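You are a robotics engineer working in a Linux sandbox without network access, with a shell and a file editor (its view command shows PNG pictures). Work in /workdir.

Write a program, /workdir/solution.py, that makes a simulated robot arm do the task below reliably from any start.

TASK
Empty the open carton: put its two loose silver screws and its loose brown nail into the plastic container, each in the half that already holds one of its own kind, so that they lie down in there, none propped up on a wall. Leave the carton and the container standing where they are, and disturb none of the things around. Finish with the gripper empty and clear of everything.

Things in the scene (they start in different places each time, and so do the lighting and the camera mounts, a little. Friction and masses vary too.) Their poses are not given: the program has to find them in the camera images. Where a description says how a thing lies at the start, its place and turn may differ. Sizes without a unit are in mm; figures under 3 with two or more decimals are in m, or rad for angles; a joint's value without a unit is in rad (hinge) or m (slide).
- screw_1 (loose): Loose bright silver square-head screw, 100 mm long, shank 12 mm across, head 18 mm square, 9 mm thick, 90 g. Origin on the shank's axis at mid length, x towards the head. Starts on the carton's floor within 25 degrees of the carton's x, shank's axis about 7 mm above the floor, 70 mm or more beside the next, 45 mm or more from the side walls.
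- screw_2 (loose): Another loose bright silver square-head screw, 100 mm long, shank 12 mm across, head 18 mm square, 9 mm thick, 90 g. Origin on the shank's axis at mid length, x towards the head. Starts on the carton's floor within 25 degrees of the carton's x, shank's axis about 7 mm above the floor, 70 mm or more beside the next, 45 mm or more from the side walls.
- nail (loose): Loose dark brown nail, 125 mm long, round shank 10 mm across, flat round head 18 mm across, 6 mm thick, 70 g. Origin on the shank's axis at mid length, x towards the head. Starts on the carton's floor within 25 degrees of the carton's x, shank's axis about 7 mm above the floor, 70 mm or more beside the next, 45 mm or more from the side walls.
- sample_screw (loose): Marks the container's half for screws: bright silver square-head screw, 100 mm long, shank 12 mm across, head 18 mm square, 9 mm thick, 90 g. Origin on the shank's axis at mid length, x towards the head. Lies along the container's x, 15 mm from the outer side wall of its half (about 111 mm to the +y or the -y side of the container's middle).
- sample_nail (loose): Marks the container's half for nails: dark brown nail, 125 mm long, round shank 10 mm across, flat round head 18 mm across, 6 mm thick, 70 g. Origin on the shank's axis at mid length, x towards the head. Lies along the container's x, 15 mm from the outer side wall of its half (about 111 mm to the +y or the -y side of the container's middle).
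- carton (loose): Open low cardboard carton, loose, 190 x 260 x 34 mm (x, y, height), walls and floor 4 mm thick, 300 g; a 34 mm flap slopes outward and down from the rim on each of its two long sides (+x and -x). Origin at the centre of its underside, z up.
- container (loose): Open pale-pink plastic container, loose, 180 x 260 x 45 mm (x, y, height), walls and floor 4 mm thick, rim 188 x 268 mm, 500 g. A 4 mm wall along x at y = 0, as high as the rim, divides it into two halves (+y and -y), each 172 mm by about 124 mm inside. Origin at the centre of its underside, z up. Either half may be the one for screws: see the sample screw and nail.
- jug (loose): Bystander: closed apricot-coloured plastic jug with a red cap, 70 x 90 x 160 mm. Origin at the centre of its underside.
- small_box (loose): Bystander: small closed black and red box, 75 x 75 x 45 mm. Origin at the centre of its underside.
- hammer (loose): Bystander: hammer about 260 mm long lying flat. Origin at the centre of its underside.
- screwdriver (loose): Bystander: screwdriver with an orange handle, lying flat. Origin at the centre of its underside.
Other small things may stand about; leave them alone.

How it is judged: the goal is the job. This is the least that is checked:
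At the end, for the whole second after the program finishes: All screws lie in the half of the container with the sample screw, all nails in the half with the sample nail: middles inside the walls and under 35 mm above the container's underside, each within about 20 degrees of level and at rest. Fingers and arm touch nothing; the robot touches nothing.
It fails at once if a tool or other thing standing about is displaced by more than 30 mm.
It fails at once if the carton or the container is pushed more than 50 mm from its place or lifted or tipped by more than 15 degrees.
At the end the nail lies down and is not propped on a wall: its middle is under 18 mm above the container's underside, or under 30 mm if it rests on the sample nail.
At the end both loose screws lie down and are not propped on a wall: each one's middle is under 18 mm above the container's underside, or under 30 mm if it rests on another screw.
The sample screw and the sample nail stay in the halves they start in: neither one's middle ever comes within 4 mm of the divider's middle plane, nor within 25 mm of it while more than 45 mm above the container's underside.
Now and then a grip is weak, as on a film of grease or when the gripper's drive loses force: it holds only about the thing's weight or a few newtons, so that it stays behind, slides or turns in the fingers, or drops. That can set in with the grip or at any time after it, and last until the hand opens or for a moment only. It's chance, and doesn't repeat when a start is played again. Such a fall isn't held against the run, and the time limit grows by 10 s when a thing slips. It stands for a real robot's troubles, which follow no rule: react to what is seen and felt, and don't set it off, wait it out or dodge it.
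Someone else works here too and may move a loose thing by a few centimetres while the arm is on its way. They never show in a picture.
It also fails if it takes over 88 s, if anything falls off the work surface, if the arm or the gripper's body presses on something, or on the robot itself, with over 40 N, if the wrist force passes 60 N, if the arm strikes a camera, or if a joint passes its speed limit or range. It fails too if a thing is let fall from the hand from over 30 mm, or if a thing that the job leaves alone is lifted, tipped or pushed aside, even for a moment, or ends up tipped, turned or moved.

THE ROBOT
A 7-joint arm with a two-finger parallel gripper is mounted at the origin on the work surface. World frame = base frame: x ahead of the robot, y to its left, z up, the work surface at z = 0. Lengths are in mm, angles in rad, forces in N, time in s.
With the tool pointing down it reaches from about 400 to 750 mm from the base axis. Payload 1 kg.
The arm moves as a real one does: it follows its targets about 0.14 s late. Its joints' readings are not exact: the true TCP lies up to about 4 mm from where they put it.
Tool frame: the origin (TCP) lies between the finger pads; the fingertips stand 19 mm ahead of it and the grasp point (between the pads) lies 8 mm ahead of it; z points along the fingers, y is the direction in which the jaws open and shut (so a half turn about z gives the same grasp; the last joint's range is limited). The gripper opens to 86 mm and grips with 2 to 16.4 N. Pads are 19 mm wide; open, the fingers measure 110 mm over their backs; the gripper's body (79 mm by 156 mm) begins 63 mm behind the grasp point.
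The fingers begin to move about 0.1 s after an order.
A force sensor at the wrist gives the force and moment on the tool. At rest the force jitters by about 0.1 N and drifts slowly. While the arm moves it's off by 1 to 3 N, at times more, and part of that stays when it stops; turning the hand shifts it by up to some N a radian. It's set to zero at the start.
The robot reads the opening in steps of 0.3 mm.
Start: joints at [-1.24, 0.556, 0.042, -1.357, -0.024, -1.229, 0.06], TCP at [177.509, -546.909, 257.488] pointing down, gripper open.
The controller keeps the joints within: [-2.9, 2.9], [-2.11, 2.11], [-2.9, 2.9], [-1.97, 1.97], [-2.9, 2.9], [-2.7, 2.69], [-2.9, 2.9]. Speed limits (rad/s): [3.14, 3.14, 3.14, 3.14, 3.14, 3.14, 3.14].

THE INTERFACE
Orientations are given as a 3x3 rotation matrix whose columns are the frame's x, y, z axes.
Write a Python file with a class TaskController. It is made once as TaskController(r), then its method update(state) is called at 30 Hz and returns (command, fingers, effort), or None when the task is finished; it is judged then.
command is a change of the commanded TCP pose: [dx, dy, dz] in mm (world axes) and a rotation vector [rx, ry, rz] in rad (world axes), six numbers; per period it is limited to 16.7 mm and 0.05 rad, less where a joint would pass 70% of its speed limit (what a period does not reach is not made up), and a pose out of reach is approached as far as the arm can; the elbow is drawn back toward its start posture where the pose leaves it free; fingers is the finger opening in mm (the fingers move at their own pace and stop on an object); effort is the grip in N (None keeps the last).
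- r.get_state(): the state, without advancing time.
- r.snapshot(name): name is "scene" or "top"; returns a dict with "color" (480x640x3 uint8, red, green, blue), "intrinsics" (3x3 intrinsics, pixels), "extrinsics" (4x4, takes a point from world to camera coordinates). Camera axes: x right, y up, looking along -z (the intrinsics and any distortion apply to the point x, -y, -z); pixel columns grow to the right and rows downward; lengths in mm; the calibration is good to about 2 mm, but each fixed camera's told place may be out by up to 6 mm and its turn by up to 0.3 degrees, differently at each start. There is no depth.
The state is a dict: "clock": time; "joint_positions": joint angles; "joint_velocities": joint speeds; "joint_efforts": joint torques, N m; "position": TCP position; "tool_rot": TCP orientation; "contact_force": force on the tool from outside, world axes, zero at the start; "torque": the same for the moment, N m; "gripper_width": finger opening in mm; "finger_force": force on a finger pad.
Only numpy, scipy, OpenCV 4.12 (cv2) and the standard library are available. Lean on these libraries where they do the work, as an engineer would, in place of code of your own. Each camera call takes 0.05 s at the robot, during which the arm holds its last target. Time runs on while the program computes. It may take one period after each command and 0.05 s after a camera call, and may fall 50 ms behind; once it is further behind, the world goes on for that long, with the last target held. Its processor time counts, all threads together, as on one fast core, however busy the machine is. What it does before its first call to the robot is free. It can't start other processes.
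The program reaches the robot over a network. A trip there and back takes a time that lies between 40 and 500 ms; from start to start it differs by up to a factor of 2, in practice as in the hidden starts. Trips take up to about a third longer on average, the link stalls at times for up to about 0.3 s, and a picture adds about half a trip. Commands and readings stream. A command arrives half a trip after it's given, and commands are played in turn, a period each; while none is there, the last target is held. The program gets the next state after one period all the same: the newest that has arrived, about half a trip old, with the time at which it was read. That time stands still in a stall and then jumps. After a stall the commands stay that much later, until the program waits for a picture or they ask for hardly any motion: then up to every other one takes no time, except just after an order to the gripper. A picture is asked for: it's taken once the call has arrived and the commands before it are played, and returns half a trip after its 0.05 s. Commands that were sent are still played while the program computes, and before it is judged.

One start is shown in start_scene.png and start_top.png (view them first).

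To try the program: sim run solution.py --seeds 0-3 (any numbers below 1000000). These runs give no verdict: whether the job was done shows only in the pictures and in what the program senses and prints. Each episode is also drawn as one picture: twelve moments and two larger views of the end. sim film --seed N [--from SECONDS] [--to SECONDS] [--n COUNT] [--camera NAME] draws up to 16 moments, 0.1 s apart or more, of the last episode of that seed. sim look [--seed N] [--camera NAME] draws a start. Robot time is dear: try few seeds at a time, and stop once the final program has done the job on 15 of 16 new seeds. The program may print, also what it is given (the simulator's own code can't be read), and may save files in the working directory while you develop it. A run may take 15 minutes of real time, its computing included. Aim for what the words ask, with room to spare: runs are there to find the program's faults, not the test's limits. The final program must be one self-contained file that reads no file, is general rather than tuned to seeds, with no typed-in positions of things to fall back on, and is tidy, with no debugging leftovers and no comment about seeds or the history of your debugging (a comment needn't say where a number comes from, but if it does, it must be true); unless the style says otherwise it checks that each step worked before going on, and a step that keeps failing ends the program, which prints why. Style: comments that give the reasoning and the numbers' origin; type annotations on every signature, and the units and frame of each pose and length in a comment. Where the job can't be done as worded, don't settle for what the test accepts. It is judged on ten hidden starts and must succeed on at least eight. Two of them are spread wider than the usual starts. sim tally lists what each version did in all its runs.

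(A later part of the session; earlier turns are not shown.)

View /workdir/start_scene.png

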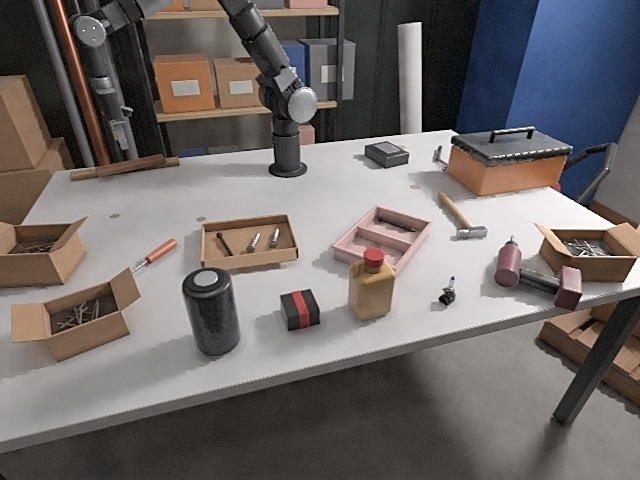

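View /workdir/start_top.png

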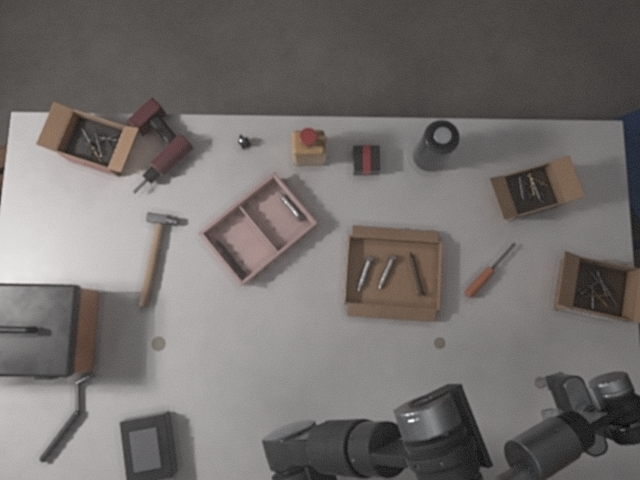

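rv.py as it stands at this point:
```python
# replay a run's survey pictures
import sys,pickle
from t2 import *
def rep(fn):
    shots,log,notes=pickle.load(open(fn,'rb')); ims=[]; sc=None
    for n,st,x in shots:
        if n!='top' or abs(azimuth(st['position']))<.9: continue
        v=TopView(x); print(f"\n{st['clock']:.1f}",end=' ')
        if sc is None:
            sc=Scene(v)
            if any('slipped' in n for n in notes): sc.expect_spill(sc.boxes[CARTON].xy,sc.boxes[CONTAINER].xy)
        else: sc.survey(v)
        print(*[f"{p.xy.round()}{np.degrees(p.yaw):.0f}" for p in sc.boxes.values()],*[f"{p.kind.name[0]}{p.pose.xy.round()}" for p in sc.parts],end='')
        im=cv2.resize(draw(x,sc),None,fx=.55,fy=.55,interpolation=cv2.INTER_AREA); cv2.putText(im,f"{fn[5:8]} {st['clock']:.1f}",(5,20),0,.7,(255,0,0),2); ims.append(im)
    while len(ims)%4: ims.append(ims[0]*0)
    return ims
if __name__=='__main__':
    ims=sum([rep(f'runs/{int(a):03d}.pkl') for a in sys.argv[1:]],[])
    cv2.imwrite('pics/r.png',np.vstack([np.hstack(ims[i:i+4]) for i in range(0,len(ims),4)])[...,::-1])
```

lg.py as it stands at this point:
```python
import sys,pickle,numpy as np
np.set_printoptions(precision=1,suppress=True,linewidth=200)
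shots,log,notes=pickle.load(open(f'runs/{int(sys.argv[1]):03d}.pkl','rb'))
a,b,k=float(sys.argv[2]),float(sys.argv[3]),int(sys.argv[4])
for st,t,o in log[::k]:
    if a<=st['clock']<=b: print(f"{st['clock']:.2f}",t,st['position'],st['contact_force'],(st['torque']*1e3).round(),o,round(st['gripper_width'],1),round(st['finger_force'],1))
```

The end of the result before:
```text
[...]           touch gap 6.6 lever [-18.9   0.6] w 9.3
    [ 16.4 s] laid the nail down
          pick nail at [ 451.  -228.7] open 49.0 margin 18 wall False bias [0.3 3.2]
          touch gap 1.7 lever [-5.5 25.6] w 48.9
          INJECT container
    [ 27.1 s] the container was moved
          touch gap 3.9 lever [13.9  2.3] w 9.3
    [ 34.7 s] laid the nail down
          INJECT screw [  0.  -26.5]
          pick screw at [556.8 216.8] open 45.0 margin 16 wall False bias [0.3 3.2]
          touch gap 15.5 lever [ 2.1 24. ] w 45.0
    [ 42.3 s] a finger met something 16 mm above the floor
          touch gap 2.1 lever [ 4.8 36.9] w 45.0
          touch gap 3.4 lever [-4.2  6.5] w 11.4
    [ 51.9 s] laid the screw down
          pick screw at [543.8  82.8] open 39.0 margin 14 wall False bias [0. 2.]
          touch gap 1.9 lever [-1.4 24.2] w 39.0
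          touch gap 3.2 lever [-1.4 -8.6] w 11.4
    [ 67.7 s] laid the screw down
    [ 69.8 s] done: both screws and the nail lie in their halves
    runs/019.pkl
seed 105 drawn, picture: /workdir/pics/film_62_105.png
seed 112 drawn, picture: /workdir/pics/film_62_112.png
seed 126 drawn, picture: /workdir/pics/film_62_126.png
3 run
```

```bash
cd /workdir; python3 rv.py 17 18 19; python3 lg.py 19 11.3 16.2 3
```

View /workdir/pics/r.png

```text

0.1 screw:0.63 screw:0.58 nail:0.50 [601. 141.]144 [ 462. -290.]92 s[606. 139.] s[644. 204.] n[561.  85.]
18.5 screw:0.58 screw:0.38 nail:0.49 [601. 141.]144 [ 462. -290.]92 s[643. 204.] s[ 536. -274.] n[561.  85.]
34.5 screw:0.52 screw:0.41 nail:0.53 [595. 131.]142 [ 462. -288.]91 s[640. 193.] s[ 536. -274.] n[ 404. -270.]
43.9 screw:0.54 screw:0.40 nail:0.03 nail:0.24 screw:0.40 screw:0.05 [595. 131.]142 [ 462. -288.]91 s[640. 193.] s[ 536. -276.]
53.0 screw:0.54 screw:0.40 nail:0.55 [595. 131.]142 [ 462. -288.]91 s[640. 194.] s[ 536. -276.] n[ 408. -275.]
68.2 screw:0.42 screw:0.40 nail:0.55 [594. 130.]142 [ 462. -288.]91 s[ 496. -286.] s[ 536. -276.] n[ 408. -275.]
0.1 screw:0.68 screw:0.63 nail:0.48 [485. 240.]115 [ 562. -120.]94 s[425. 199.] s[553. 269.] n[502. 262.]
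9.8 screw:0.65 screw:0.61 nail:0.47 [485. 240.]115 [ 562. -120.]93 s[410. 191.] s[554. 268.] n[502. 262.]
19.7 screw:0.67 screw:0.00 nail:0.49 screw:0.00 nail:0.49 screw:0.67 screw:0.00 [485. 240.]115 [ 562. -120.]94 s[410. 191.] n[502. 262.]
29.4 screw:0.67 screw:0.47 nail:0.48 [485. 240.]115 [ 566. -120.]93 s[410. 191.] s[ 631. -118.] n[502. 263.]
42.9 screw:0.67 screw:0.48 nail:0.47 [485. 240.]115 [ 566. -119.]93 s[411. 191.] s[ 631. -116.] n[ 511. -100.]
56.5 screw:0.66 screw:0.50 nail:0.54 [485. 240.]115 [ 566. -118.]92 s[410. 191.] s[ 631. -116.] n[ 511. -111.]
69.7 screw:0.50 screw:0.38 nail:0.55 [485. 240.]115 [ 566. -118.]93 s[ 631. -116.] s[ 596. -116.] n[ 511. -110.]
0.1 screw:0.64 screw:0.59 nail:0.53 [558. 164.]170 [ 510. -212.]77 s[538.  85.] s[563. 243.] n[560. 161.]
19.5 screw:0.65 screw:0.61 nail:0.60 [558. 165.]170 [ 510. -212.]77 s[538.  85.] s[563. 243.] n[ 452. -223.]
28.8 screw:0.65 screw:0.63 nail:0.02 nail:0.20 screw:0.63 screw:0.05 [558. 165.]170 [ 510. -212.]77 s[538.  85.] s[563. 243.]
37.6 screw:0.66 screw:0.61 nail:0.58 [558. 165.]170 [ 510. -212.]77 s[538.  85.] s[563. 243.] n[ 457. -198.]
55.2 screw:0.65 screw:0.40 nail:0.58 [558. 165.]170 [ 510. -212.]77 s[538.  85.] s[ 576. -224.] n[ 457. -198.]
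70.0 screw:0.42 screw:0.40 nail:0.58 [558. 165.]170 [ 510. -212.]77 s[ 538. -221.] s[ 576. -225.] n[ 457. -198.]11.36 [ 456.2 -206.6   61.1] [ 456.  -206.4   68.1] [-0.2 -0.8  0.3] [-0. 12.  7.] 0.0 9.3 16.2
11.46 [ 456.2 -206.6   60.2] [ 456.3 -206.6   67.2] [-0.3 -0.3  0.3] [19. 14.  8.] 0.0 9.3 16.2
11.56 [ 456.2 -206.6   59.2] [ 456.5 -206.7   66.2] [-0.5 -0.4  0.9] [21. 11. -4.] 0.0 9.3 16.2
11.66 [ 456.2 -206.6   56.8] [ 456.6 -206.7   63.8] [-0.  -0.   2.1] [-24.  26. -10.] 0.0 9.3 16.2
11.76 [ 456.2 -206.6   54.5] [ 456.5 -206.7   61.5] [ 0.3 -0.1  2.6] [-68.  18.  -1.] 0.0 9.3 16.2
11.86 [ 456.2 -206.6   53.6] [ 457.  -206.9   60.6] [ 0.3 -0.2  2.7] [-91. -30.  19.] 0.0 9.3 16.4
11.96 [ 456.2 -206.6   52.3] [ 457.1 -207.    59.3] [ 0.5 -0.5  3. ] [-100.  -58.   30.] 0.0 9.3 16.4
12.06 [ 456.2 -206.6   61.8] [ 456.8 -207.    56.9] [ 0.  -0.4  2.7] [-136.  -57.   52.] 0.0 9.3 16.4
12.16 [ 456.2 -206.6   61.8] [ 456.1 -206.8   54.6] [-0.1 -0.4  2.4] [-139.  -30.   36.] 0.0 9.3 16.4
12.26 [ 456.2 -206.6   59.8] [ 456.1 -206.7   53.4] [-0.2 -0.6  2.4] [-135.  -24.   32.] 0.0 9.3 16.4
12.36 [ 456.4 -205.8   62.8] [ 455.6 -206.7   52.9] [ 0.4 -0.5  1.8] [-119.  -90.   45.] 0.0 9.3 16.4
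12.46 [ 458.2 -198.1   62.8] [ 453.5 -205.9   56.1] [-0.5 -0.5  0.7] [ 18.  27. -12.] 0.0 9.3 16.4
12.56 [ 459.3 -193.    62.8] [ 454.1 -206.1   57.9] [-0.1 -0.2  1.2] [14. 22. -3.] 0.0 9.3 16.4
12.66 [ 459.3 -193.    62.8] [ 454.1 -205.7   58.6] [-0.4 -0.5  0.5] [ 19.  31. -10.] 0.0 9.3 16.4
12.76 [ 459.3 -193.    62.8] [ 455.7 -206.    61.6] [-0.4 -1.2  0.7] [-20.  -7.   1.] 0.0 9.3 16.4
12.86 [ 459.3 -193.    62.8] [ 457.6 -200.6   62.7] [-0.5 -1.1  1. ] [-23.   2.   1.] 0.0 9.3 16.4
12.96 [ 459.3 -193.    60.5] [ 459.3 -193.2   62.6] [0.1 0.1 0.7] [100. -35.   5.] 0.0 9.3 16.4
13.06 [ 459.3 -193.    57.1] [ 458.8 -194.    62.8] [-0.1 -0.6  0.8] [ 2. 12. -6.] 0.0 9.3 16.4
13.16 [ 459.3 -193.    55.9] [ 458.9 -193.6   62.9] [-0.5 -0.4  0.6] [23. 13. -8.] 0.0 9.3 16.4
13.26 [ 459.3 -193.    55.6] [ 459.6 -192.7   62.6] [ 0.1 -0.7  0.4] [12.  9.  4.] 0.0 9.3 16.4
13.36 [ 459.3 -193.    54.9] [ 460.4 -192.4   61.9] [ 0.2 -0.7  0.8] [  3.  23. -11.] 0.0 9.3 16.4
13.46 [ 459.3 -193.    53.7] [ 461.8 -191.4   60.7] [ 0.4 -0.3  0.9] [37. -7. 12.] 0.0 9.3 16.4
13.56 [ 459.3 -193.    51.4] [ 460.8 -191.5   58.4] [-0.2  0.   0.6] [29. 25. -9.] 0.0 9.3 16.4
13.66 [ 459.3 -193.    50. ] [ 460.3 -192.3   57. ] [-0.7 -0.7  0.1] [ 8. 11.  7.] 0.0 9.3 16.4
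13.76 [ 459.3 -193.    48.6] [ 460.  -192.5   55.6] [-0.3 -0.7  0.5] [15. 22. -2.] 0.0 9.3 16.4
13.86 [ 459.3 -193.    46.8] [ 459.8 -192.9   53.8] [-0.1 -0.3  0.5] [10.  7. -6.] 0.0 9.3 16.4
13.96 [ 459.3 -193.    44.4] [ 459.3 -192.9   51.4] [-0.4 -0.2  0.6] [25. 22. -9.] 0.0 9.3 16.4
14.06 [ 459.3 -193.    42.9] [ 459.4 -193.    49.9] [-0.3 -0.4  0.5] [ 7. 16. -7.] 0.0 9.3 16.4
14.16 [ 459.3 -193.    41.5] [ 459.4 -193.1   48.5] [-0.3 -0.8 -0.2] [19.  5.  4.] 0.0 9.3 16.4
14.26 [ 459.3 -193.    39.5] [ 459.5 -193.    46.5] [-0.2 -0.7  0.8] [17. -1. -3.] 0.0 9.3 16.4
14.36 [ 459.3 -193.    37.3] [ 459.2 -193.    44.3] [-0.1 -0.6  0.6] [9. 8. 8.] 0.0 9.3 16.4
14.46 [ 459.3 -193.    35.8] [ 459.3 -193.    42.8] [-0.4 -0.8  0.7] [7. 1. 3.] 0.0 9.3 16.4
14.56 [ 459.3 -193.    34.3] [ 459.4 -193.    41.3] [-0.4 -0.5  0.9] [ 30.   4. -14.] 0.0 9.3 16.4
14.66 [ 459.3 -193.    32.3] [ 459.4 -193.    39.3] [ 0.  -0.5  0.7] [11.  6.  1.] 0.0 9.3 16.4
14.76 [ 459.3 -193.    30.2] [ 459.3 -192.9   37.2] [-0.3 -0.4  0.7] [22. 16. 12.] 0.0 9.3 16.4
14.86 [ 459.3 -193.    28.6] [ 459.3 -193.    35.6] [ 0.1 -0.6  0.8] [20. 16. -1.] 0.0 9.3 16.4
14.96 [ 459.3 -193.    27.1] [ 459.4 -193.    34.1] [-0.5 -0.2  0.4] [27. -1. -2.] 0.0 9.3 16.4
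15.06 [ 459.3 -193.    26.5] [ 459.4 -193.    32.1] [-0.1 -0.5  0.2] [ 6. -1.  2.] 0.0 9.3 16.4
15.16 [ 459.3 -193.    26.5] [ 459.3 -193.    30.2] [-0.8 -0.   2.8] [56. 41. 15.] 0.0 9.3 16.4
15.26 [ 459.3 -193.    33.6] [ 459.3 -193.3   29.3] [-1.4 -0.1  6.6] [199. 194.  21.] 0.0 9.3 16.5
15.36 [ 459.3 -193.    33.6] [ 459.3 -193.7   28.2] [-1.4 -0.4  7.4] [166. 224.  20.] 0.0 9.3 16.4
15.46 [ 459.3 -193.    33.6] [ 459.3 -193.8   28. ] [-1.5 -0.2  9. ] [183. 275.  22.] 0.0 9.3 16.4
15.56 [ 459.3 -193.    33.6] [ 459.3 -193.8   28. ] [-1.1 -0.1  8. ] [186. 123.  15.] 0.0 9.3 16.4
15.66 [ 459.3 -193.    33.6] [ 458.8 -193.5   28.7] [ 0.4 -0.8  2.4] [  1. -76.  -5.] 0.0 9.3 16.4
15.76 [ 459.3 -193.    30.6] [ 457.5 -192.7   29.4] [-0.2 -0.7  0.3] [16. 24.  1.] 20.0 9.3 16.4
15.86 [ 459.3 -193.    30.6] [ 458.1 -193.2   31.1] [ 0.4 -0.2  0.6] [13.  2. 11.] 20.0 9.3 16.4
15.96 [ 459.3 -193.    30.6] [ 458.6 -193.    32.1] [-0.4 -0.4  0.6] [24. -0.  6.] 20.0 9.3 16.4
16.06 [ 459.3 -193.    30.6] [ 459.2 -192.1   32. ] [-0.3 -0.3  0.2] [30. 11. -0.] 20.0 9.6 3.4
16.16 [ 459.3 -193.    30.6] [ 460.  -192.8   32.1] [-0.1 -0.9  0.8] [-23.   2.  -0.] 20.0 18.0 0.0
```

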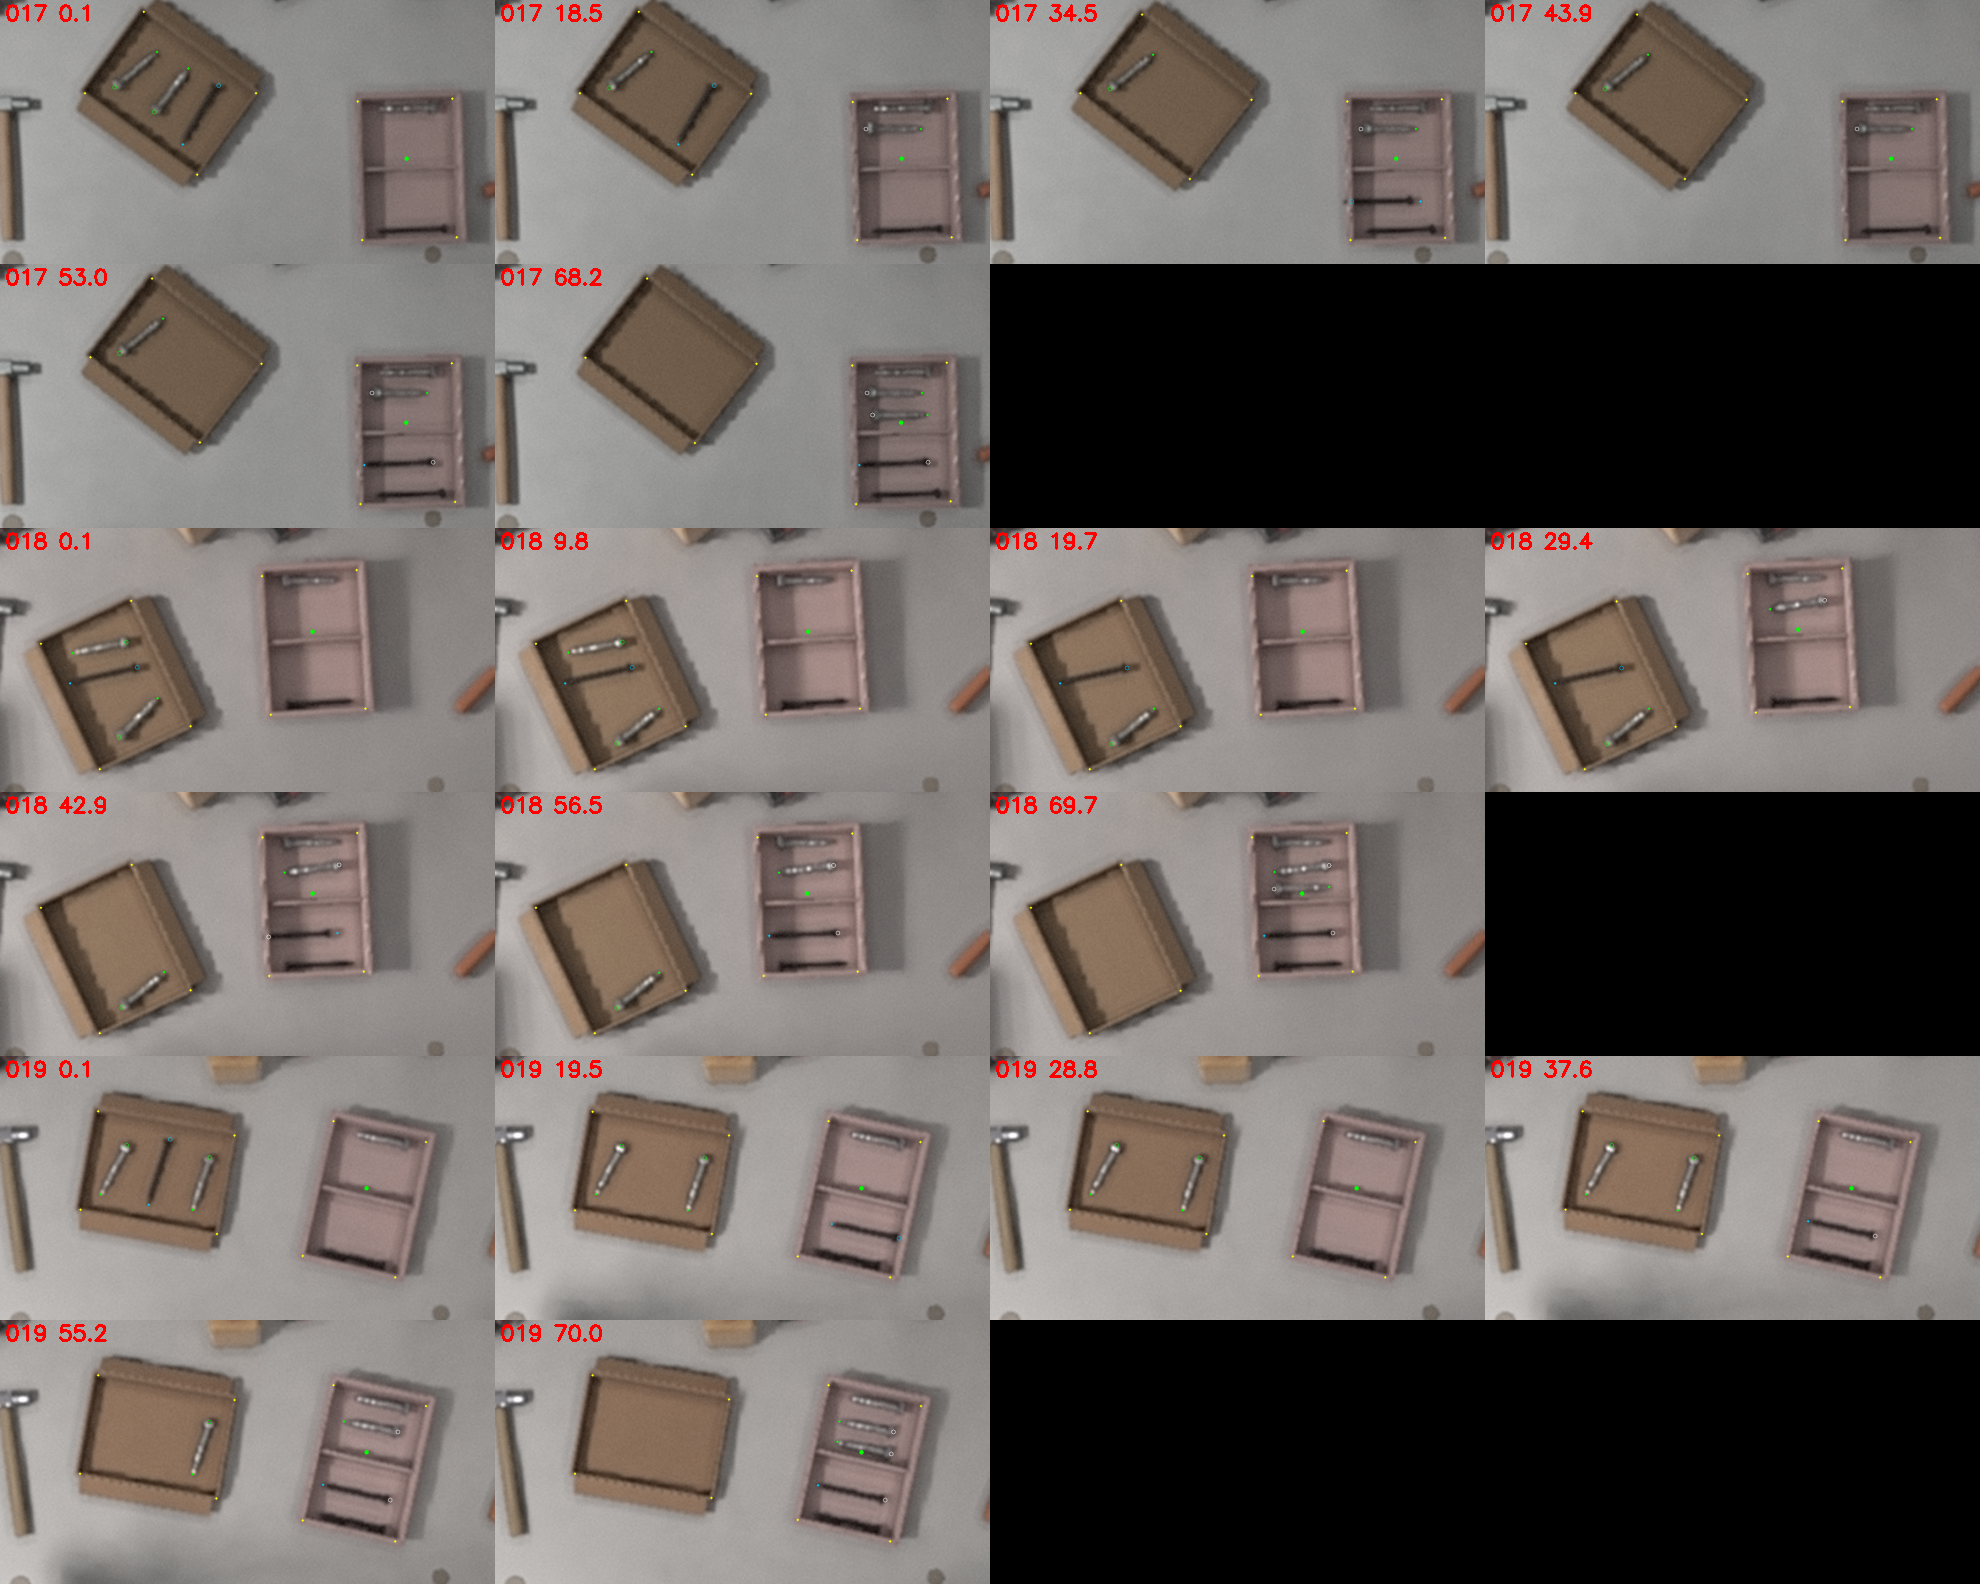

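```bash
cd /workdir; python3 lg.py 18 24.9 27.2 2;  python3 lg.py 17 28.0 31 3
```

```text
24.91 [ 631.4 -122.3   29.2] [ 631.8 -122.4   25.2] [-2.5  1.1  9.4] [273. 450.  10.] 0.0 11.4 21.7
24.98 [ 631.4 -122.3   29.2] [ 631.8 -122.4   25.2] [-3.   1.1 10.2] [276. 491.   9.] 0.0 11.4 22.2
25.04 [ 631.4 -122.3   29.2] [ 631.8 -122.4   25.2] [-2.   0.7  9.2] [233. 322.   9.] 0.0 11.4 21.6
25.11 [ 631.4 -122.3   29.2] [ 631.8 -122.4   25.2] [-0.6  0.2  6.9] [119.  59.  23.] 0.0 11.4 19.7
25.18 [ 631.4 -122.3   29.2] [ 631.8 -122.4   25.2] [ 0.  -0.1  5.7] [ 84. -32.  19.] 0.0 11.4 19.0
25.24 [ 631.4 -122.3   29.2] [ 631.8 -122.4   25.2] [ 0.1 -0.2  5.5] [ 73. -72.  16.] 0.0 11.4 18.9
25.31 [ 631.4 -122.3   29.2] [ 631.8 -122.4   25.3] [-0.  -0.3  5.3] [ 63. -67.   6.] 0.0 11.4 18.8
25.38 [ 631.4 -122.3   29.2] [ 631.8 -122.4   25.2] [0.1 0.1 5.4] [ 75. -74.   8.] 0.0 11.4 18.8
25.44 [ 631.4 -122.3   29.2] [ 631.8 -122.4   25.2] [ 0.  -0.1  5.2] [ 67. -61.   9.] 0.0 11.4 18.8
25.51 [ 631.4 -122.3   29.2] [ 631.8 -122.4   25.3] [ 0.1 -0.   5.4] [ 60. -58.   4.] 0.0 11.4 18.8
25.57 [ 631.4 -122.3   29.2] [ 631.8 -122.4   25.2] [-0.1 -0.   5.2] [ 72. -51.  17.] 0.0 11.4 18.8
25.64 [ 631.4 -122.3   29.2] [ 631.8 -122.4   25.2] [-0.   0.   5.2] [ 65. -43.  11.] 0.0 11.4 18.8
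25.71 [ 631.4 -122.3   29.2] [ 631.8 -122.4   25.2] [-0.2  0.2  5.1] [ 70. -39.   5.] 0.0 11.4 18.8
25.77 [ 631.4 -122.3   29.2] [ 631.8 -122.4   25.2] [-0.2  0.   5. ] [ 69. -33.  15.] 0.0 11.4 18.8
25.84 [ 631.4 -122.3   26.2] [ 631.8 -122.4   25.2] [-0.3  0.1  5.2] [ 79. -20.  12.] 0.0 11.4 18.8
25.91 [ 631.4 -122.3   26.2] [ 631.8 -122.4   25.3] [-0.1 -0.   5.2] [77. -9. 10.] 22.0 11.4 18.8
25.98 [ 631.4 -122.3   26.2] [ 631.8 -122.4   25.3] [-0.2 -0.   5. ] [92.  7. 12.] 22.0 11.4 18.8
26.04 [ 631.4 -122.3   26.2] [ 631.8 -122.4   25.3] [-0.4 -0.1  5.2] [90.  2. 11.] 22.0 11.4 18.9
26.11 [ 631.4 -122.3   26.2] [ 629.4 -122.7   25.3] [-4.2  0.1  9.6] [156. 739.  15.] 22.0 17.4 4.4
26.18 [ 631.4 -122.3   26.2] [ 630.3 -123.4   25.3] [-2.2 -0.2  8.8] [ 70. 404.   0.] 22.0 20.7 4.2
26.24 [ 631.4 -122.3   26.2] [ 630.5 -123.6   25.3] [-1.7 -0.6  7.9] [ 27. 278.  -7.] 22.0 21.6 3.6
26.31 [ 631.4 -122.3   26.2] [ 630.4 -123.6   25.3] [-2.  -0.4  8.4] [ 40. 329.  -4.] 22.0 21.9 3.9
26.38 [ 631.4 -122.3   27.4] [ 630.4 -123.6   25.3] [-2.  -0.3  8.7] [ 80. 350.   0.] 22.0 21.9 4.0
26.44 [ 631.4 -122.3   33.5] [ 630.4 -123.6   25.3] [-2.  -0.5  8.6] [ 68. 343.  -6.] 22.0 21.9 4.0
26.51 [ 631.4 -122.3   44.5] [ 630.4 -123.6   25.3] [-2.  -0.3  8.5] [106. 347.   6.] 22.0 21.9 4.0
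26.57 [ 631.4 -122.3   60.4] [ 630.4 -123.6   25.3] [-1.9 -0.8  8.1] [ 14. 357.   1.] 22.0 21.9 3.7
26.64 [ 631.4 -122.3   81.1] [ 629.8 -123.    25.8] [ 1.2 -1.  -0.4] [-27. -88. -30.] 22.0 21.9 0.0
26.71 [ 631.4 -122.3   99.4] [ 626.3 -121.5   31.8] [-0.4 -0.3 -0.8] [ 6. 56.  6.] 22.0 21.9 0.0
26.77 [ 631.4 -122.3  112.8] [ 626.2 -121.3   46. ] [ 0.1 -0.   1. ] [-9. -6.  4.] 22.0 21.9 0.0
26.84 [ 631.4 -122.3  121.3] [ 626.6 -121.9   64.5] [ 0.1 -0.1  1.4] [-11.  -1. -16.] 22.0 21.9 0.0
26.91 [ 631.4 -122.3  125. ] [ 628.1 -122.8   84. ] [-0.1 -1.1  2.2] [-10.  -2.  -5.] 22.0 21.9 0.0
26.98 [ 631.3 -118.5  125. ] [ 629.3 -123.2  100.5] [ 1.1 -0.3  0.3] [-24. -23.  -0.] 22.0 21.9 0.0
27.04 [ 630.8 -109.8  125. ] [ 629.5 -123.1  111.7] [0.2 0.1 1.6] [ -5. -11.  -3.] 22.0 21.9 0.0
27.11 [629.8 -96.1 125. ] [ 629.6 -123.   118.2] [ 0.  -0.9  2. ] [-33.  -1.   3.] 22.0 21.9 0.0
27.18 [628.  -77.7 125. ] [ 629.3 -122.1  120.9] [ 0.3 -1.7  1. ] [-36.  -9.  -3.] 22.0 21.9 0.0
28.00 [ 400.8 -303.5   95.3] [ 400.7 -303.8  125.3] [ 0.3 -0.2  0.4] [-3. 27. 18.] 0.0 9.3 16.4
28.10 [ 400.8 -303.5   79.4] [ 400.7 -305.4  123.4] [ 0.3 -0.5  0.4] [-41.  43.  32.] 0.0 9.3 16.4
28.20 [ 400.8 -303.5   73. ] [ 403.  -305.9  113.7] [ 0.6 -1.8  1.7] [-34. -19.  45.] 0.0 9.3 16.4
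28.30 [ 400.8 -303.5   73. ] [ 400.9 -305.    94.7] [ 0.5 -0.6  0.1] [ 2. 63. 52.] 0.0 9.3 16.4
28.40 [ 400.8 -303.5   73. ] [ 400.3 -304.7   81.3] [ 0.5 -0.6 -0.2] [-43.  28.  35.] 0.0 9.3 16.4
28.50 [ 400.8 -303.5   70.7] [ 400.5 -304.2   75.8] [ 1.1 -0.3 -0.1] [-30.  37.  47.] 0.0 9.3 16.4
28.60 [ 400.8 -303.5   67.9] [ 401.4 -304.3   74.9] [ 0.7 -0.4  0.2] [-37.  19.  31.] 0.0 9.3 16.4
28.70 [ 400.8 -303.5   66.8] [ 401.7 -303.8   73.8] [ 0.6 -0.7  0.5] [-6. 37. 34.] 0.0 9.3 16.4
28.80 [ 400.8 -303.5   63.7] [ 401.5 -303.4   70.5] [ 0.9 -0.2  0.2] [-29.  30.  34.] 0.0 9.3 16.4
28.90 [ 400.8 -303.5   61. ] [ 400.8 -303.2   68. ] [ 0.8 -0.3 -0.1] [-2. 45. 46.] 0.0 9.3 16.4
29.00 [ 400.8 -303.5   59.2] [ 401.2 -303.7   66.2] [ 0.5 -0.7  0.4] [-4.  5. 35.] 0.0 9.3 16.4
29.10 [ 400.8 -303.5   56.3] [ 401.1 -303.8   63.3] [ 0.7 -1.2  2.4] [66.  8. 19.] 0.0 9.3 16.4
29.20 [ 400.8 -303.5   54.1] [ 400.9 -303.9   61.1] [-0.1 -1.2  2.7] [79. 40. 29.] 0.0 9.3 16.4
29.30 [ 400.8 -303.5   51.7] [ 400.9 -304.    58.7] [ 0.8 -1.1  2.1] [70. 46. 44.] 0.0 9.3 16.4
29.40 [ 400.8 -303.5   48.9] [ 400.8 -303.8   55.9] [ 0.7 -1.4  1.9] [49. 41. 62.] 0.0 9.3 16.4
29.50 [ 400.8 -303.5   46.6] [ 400.9 -303.7   53.6] [ 0.5 -1.1  2.8] [37. 51. 38.] 0.0 9.3 16.4
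29.60 [ 400.8 -303.5   44. ] [ 400.8 -303.7   51. ] [ 0.9 -0.6  2.4] [35. 35. 40.] 0.0 9.3 16.4
29.70 [ 400.8 -303.5   41.4] [ 400.8 -303.5   48.4] [ 0.6 -1.   1.8] [56. 28. 35.] 0.0 9.3 16.4
29.80 [ 400.8 -303.5   38.9] [ 400.8 -303.3   45.9] [ 1.2 -0.5  2.6] [88. 46. 49.] 0.0 9.3 16.4
29.90 [ 400.8 -303.5   36.2] [ 400.8 -303.1   43.2] [ 0.5 -0.3  2.2] [151.  22.  48.] 0.0 9.3 16.4
30.00 [ 400.8 -303.5   33.7] [ 400.8 -303.    40.7] [ 0.9 -0.1  2.4] [143.  53.  28.] 0.0 9.3 16.4
30.10 [ 400.8 -303.5   31.2] [ 400.8 -303.4   38.2] [ 1.1 -0.6  2. ] [163.  30.  45.] 0.0 9.3 16.4
30.20 [ 400.8 -303.5   28.5] [ 400.8 -303.4   35.5] [ 0.7 -1.1  2.3] [132.  35.  50.] 0.0 9.3 16.4
30.30 [ 400.8 -303.5   26.8] [ 400.8 -303.5   33. ] [ 0.5 -0.8  2.3] [132.  37.  37.] 0.0 9.3 16.4
30.40 [ 400.8 -303.5   34.8] [ 400.8 -303.7   30.8] [ 0.8 -0.1  7.7] [269. 109.  54.] 0.0 9.3 16.4
30.50 [ 400.8 -303.5   34.8] [ 400.9 -304.    30.4] [-0.7  1.6 16.7] [629. 335.  58.] 0.0 9.6 16.4
30.60 [ 400.8 -303.5   34.8] [ 402.  -306.    29.4] [ 0.8 -2.9  7.3] [-505.   82.   46.] 0.0 9.3 16.4
30.70 [ 400.8 -303.5   31.8] [ 400.4 -305.2   29.9] [ 0.4 -3.1  2.4] [-463.   88.    4.] 0.0 9.3 16.4
30.80 [ 400.8 -303.5   31.8] [ 399.8 -303.6   30.6] [ 0.2 -1.7 -0. ] [-227.  -20.   23.] 20.0 9.3 16.4
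30.90 [ 400.8 -303.5   31.8] [ 399.7 -303.4   31.6] [ 0.8 -2.  -0.2] [-215.   32.   54.] 20.0 9.3 16.4
31.00 [ 400.8 -303.5   31.8] [ 399.3 -301.9   30.8] [ 0.5 -0.6  0.1] [15. 37. 47.] 20.0 14.4 0.0
```

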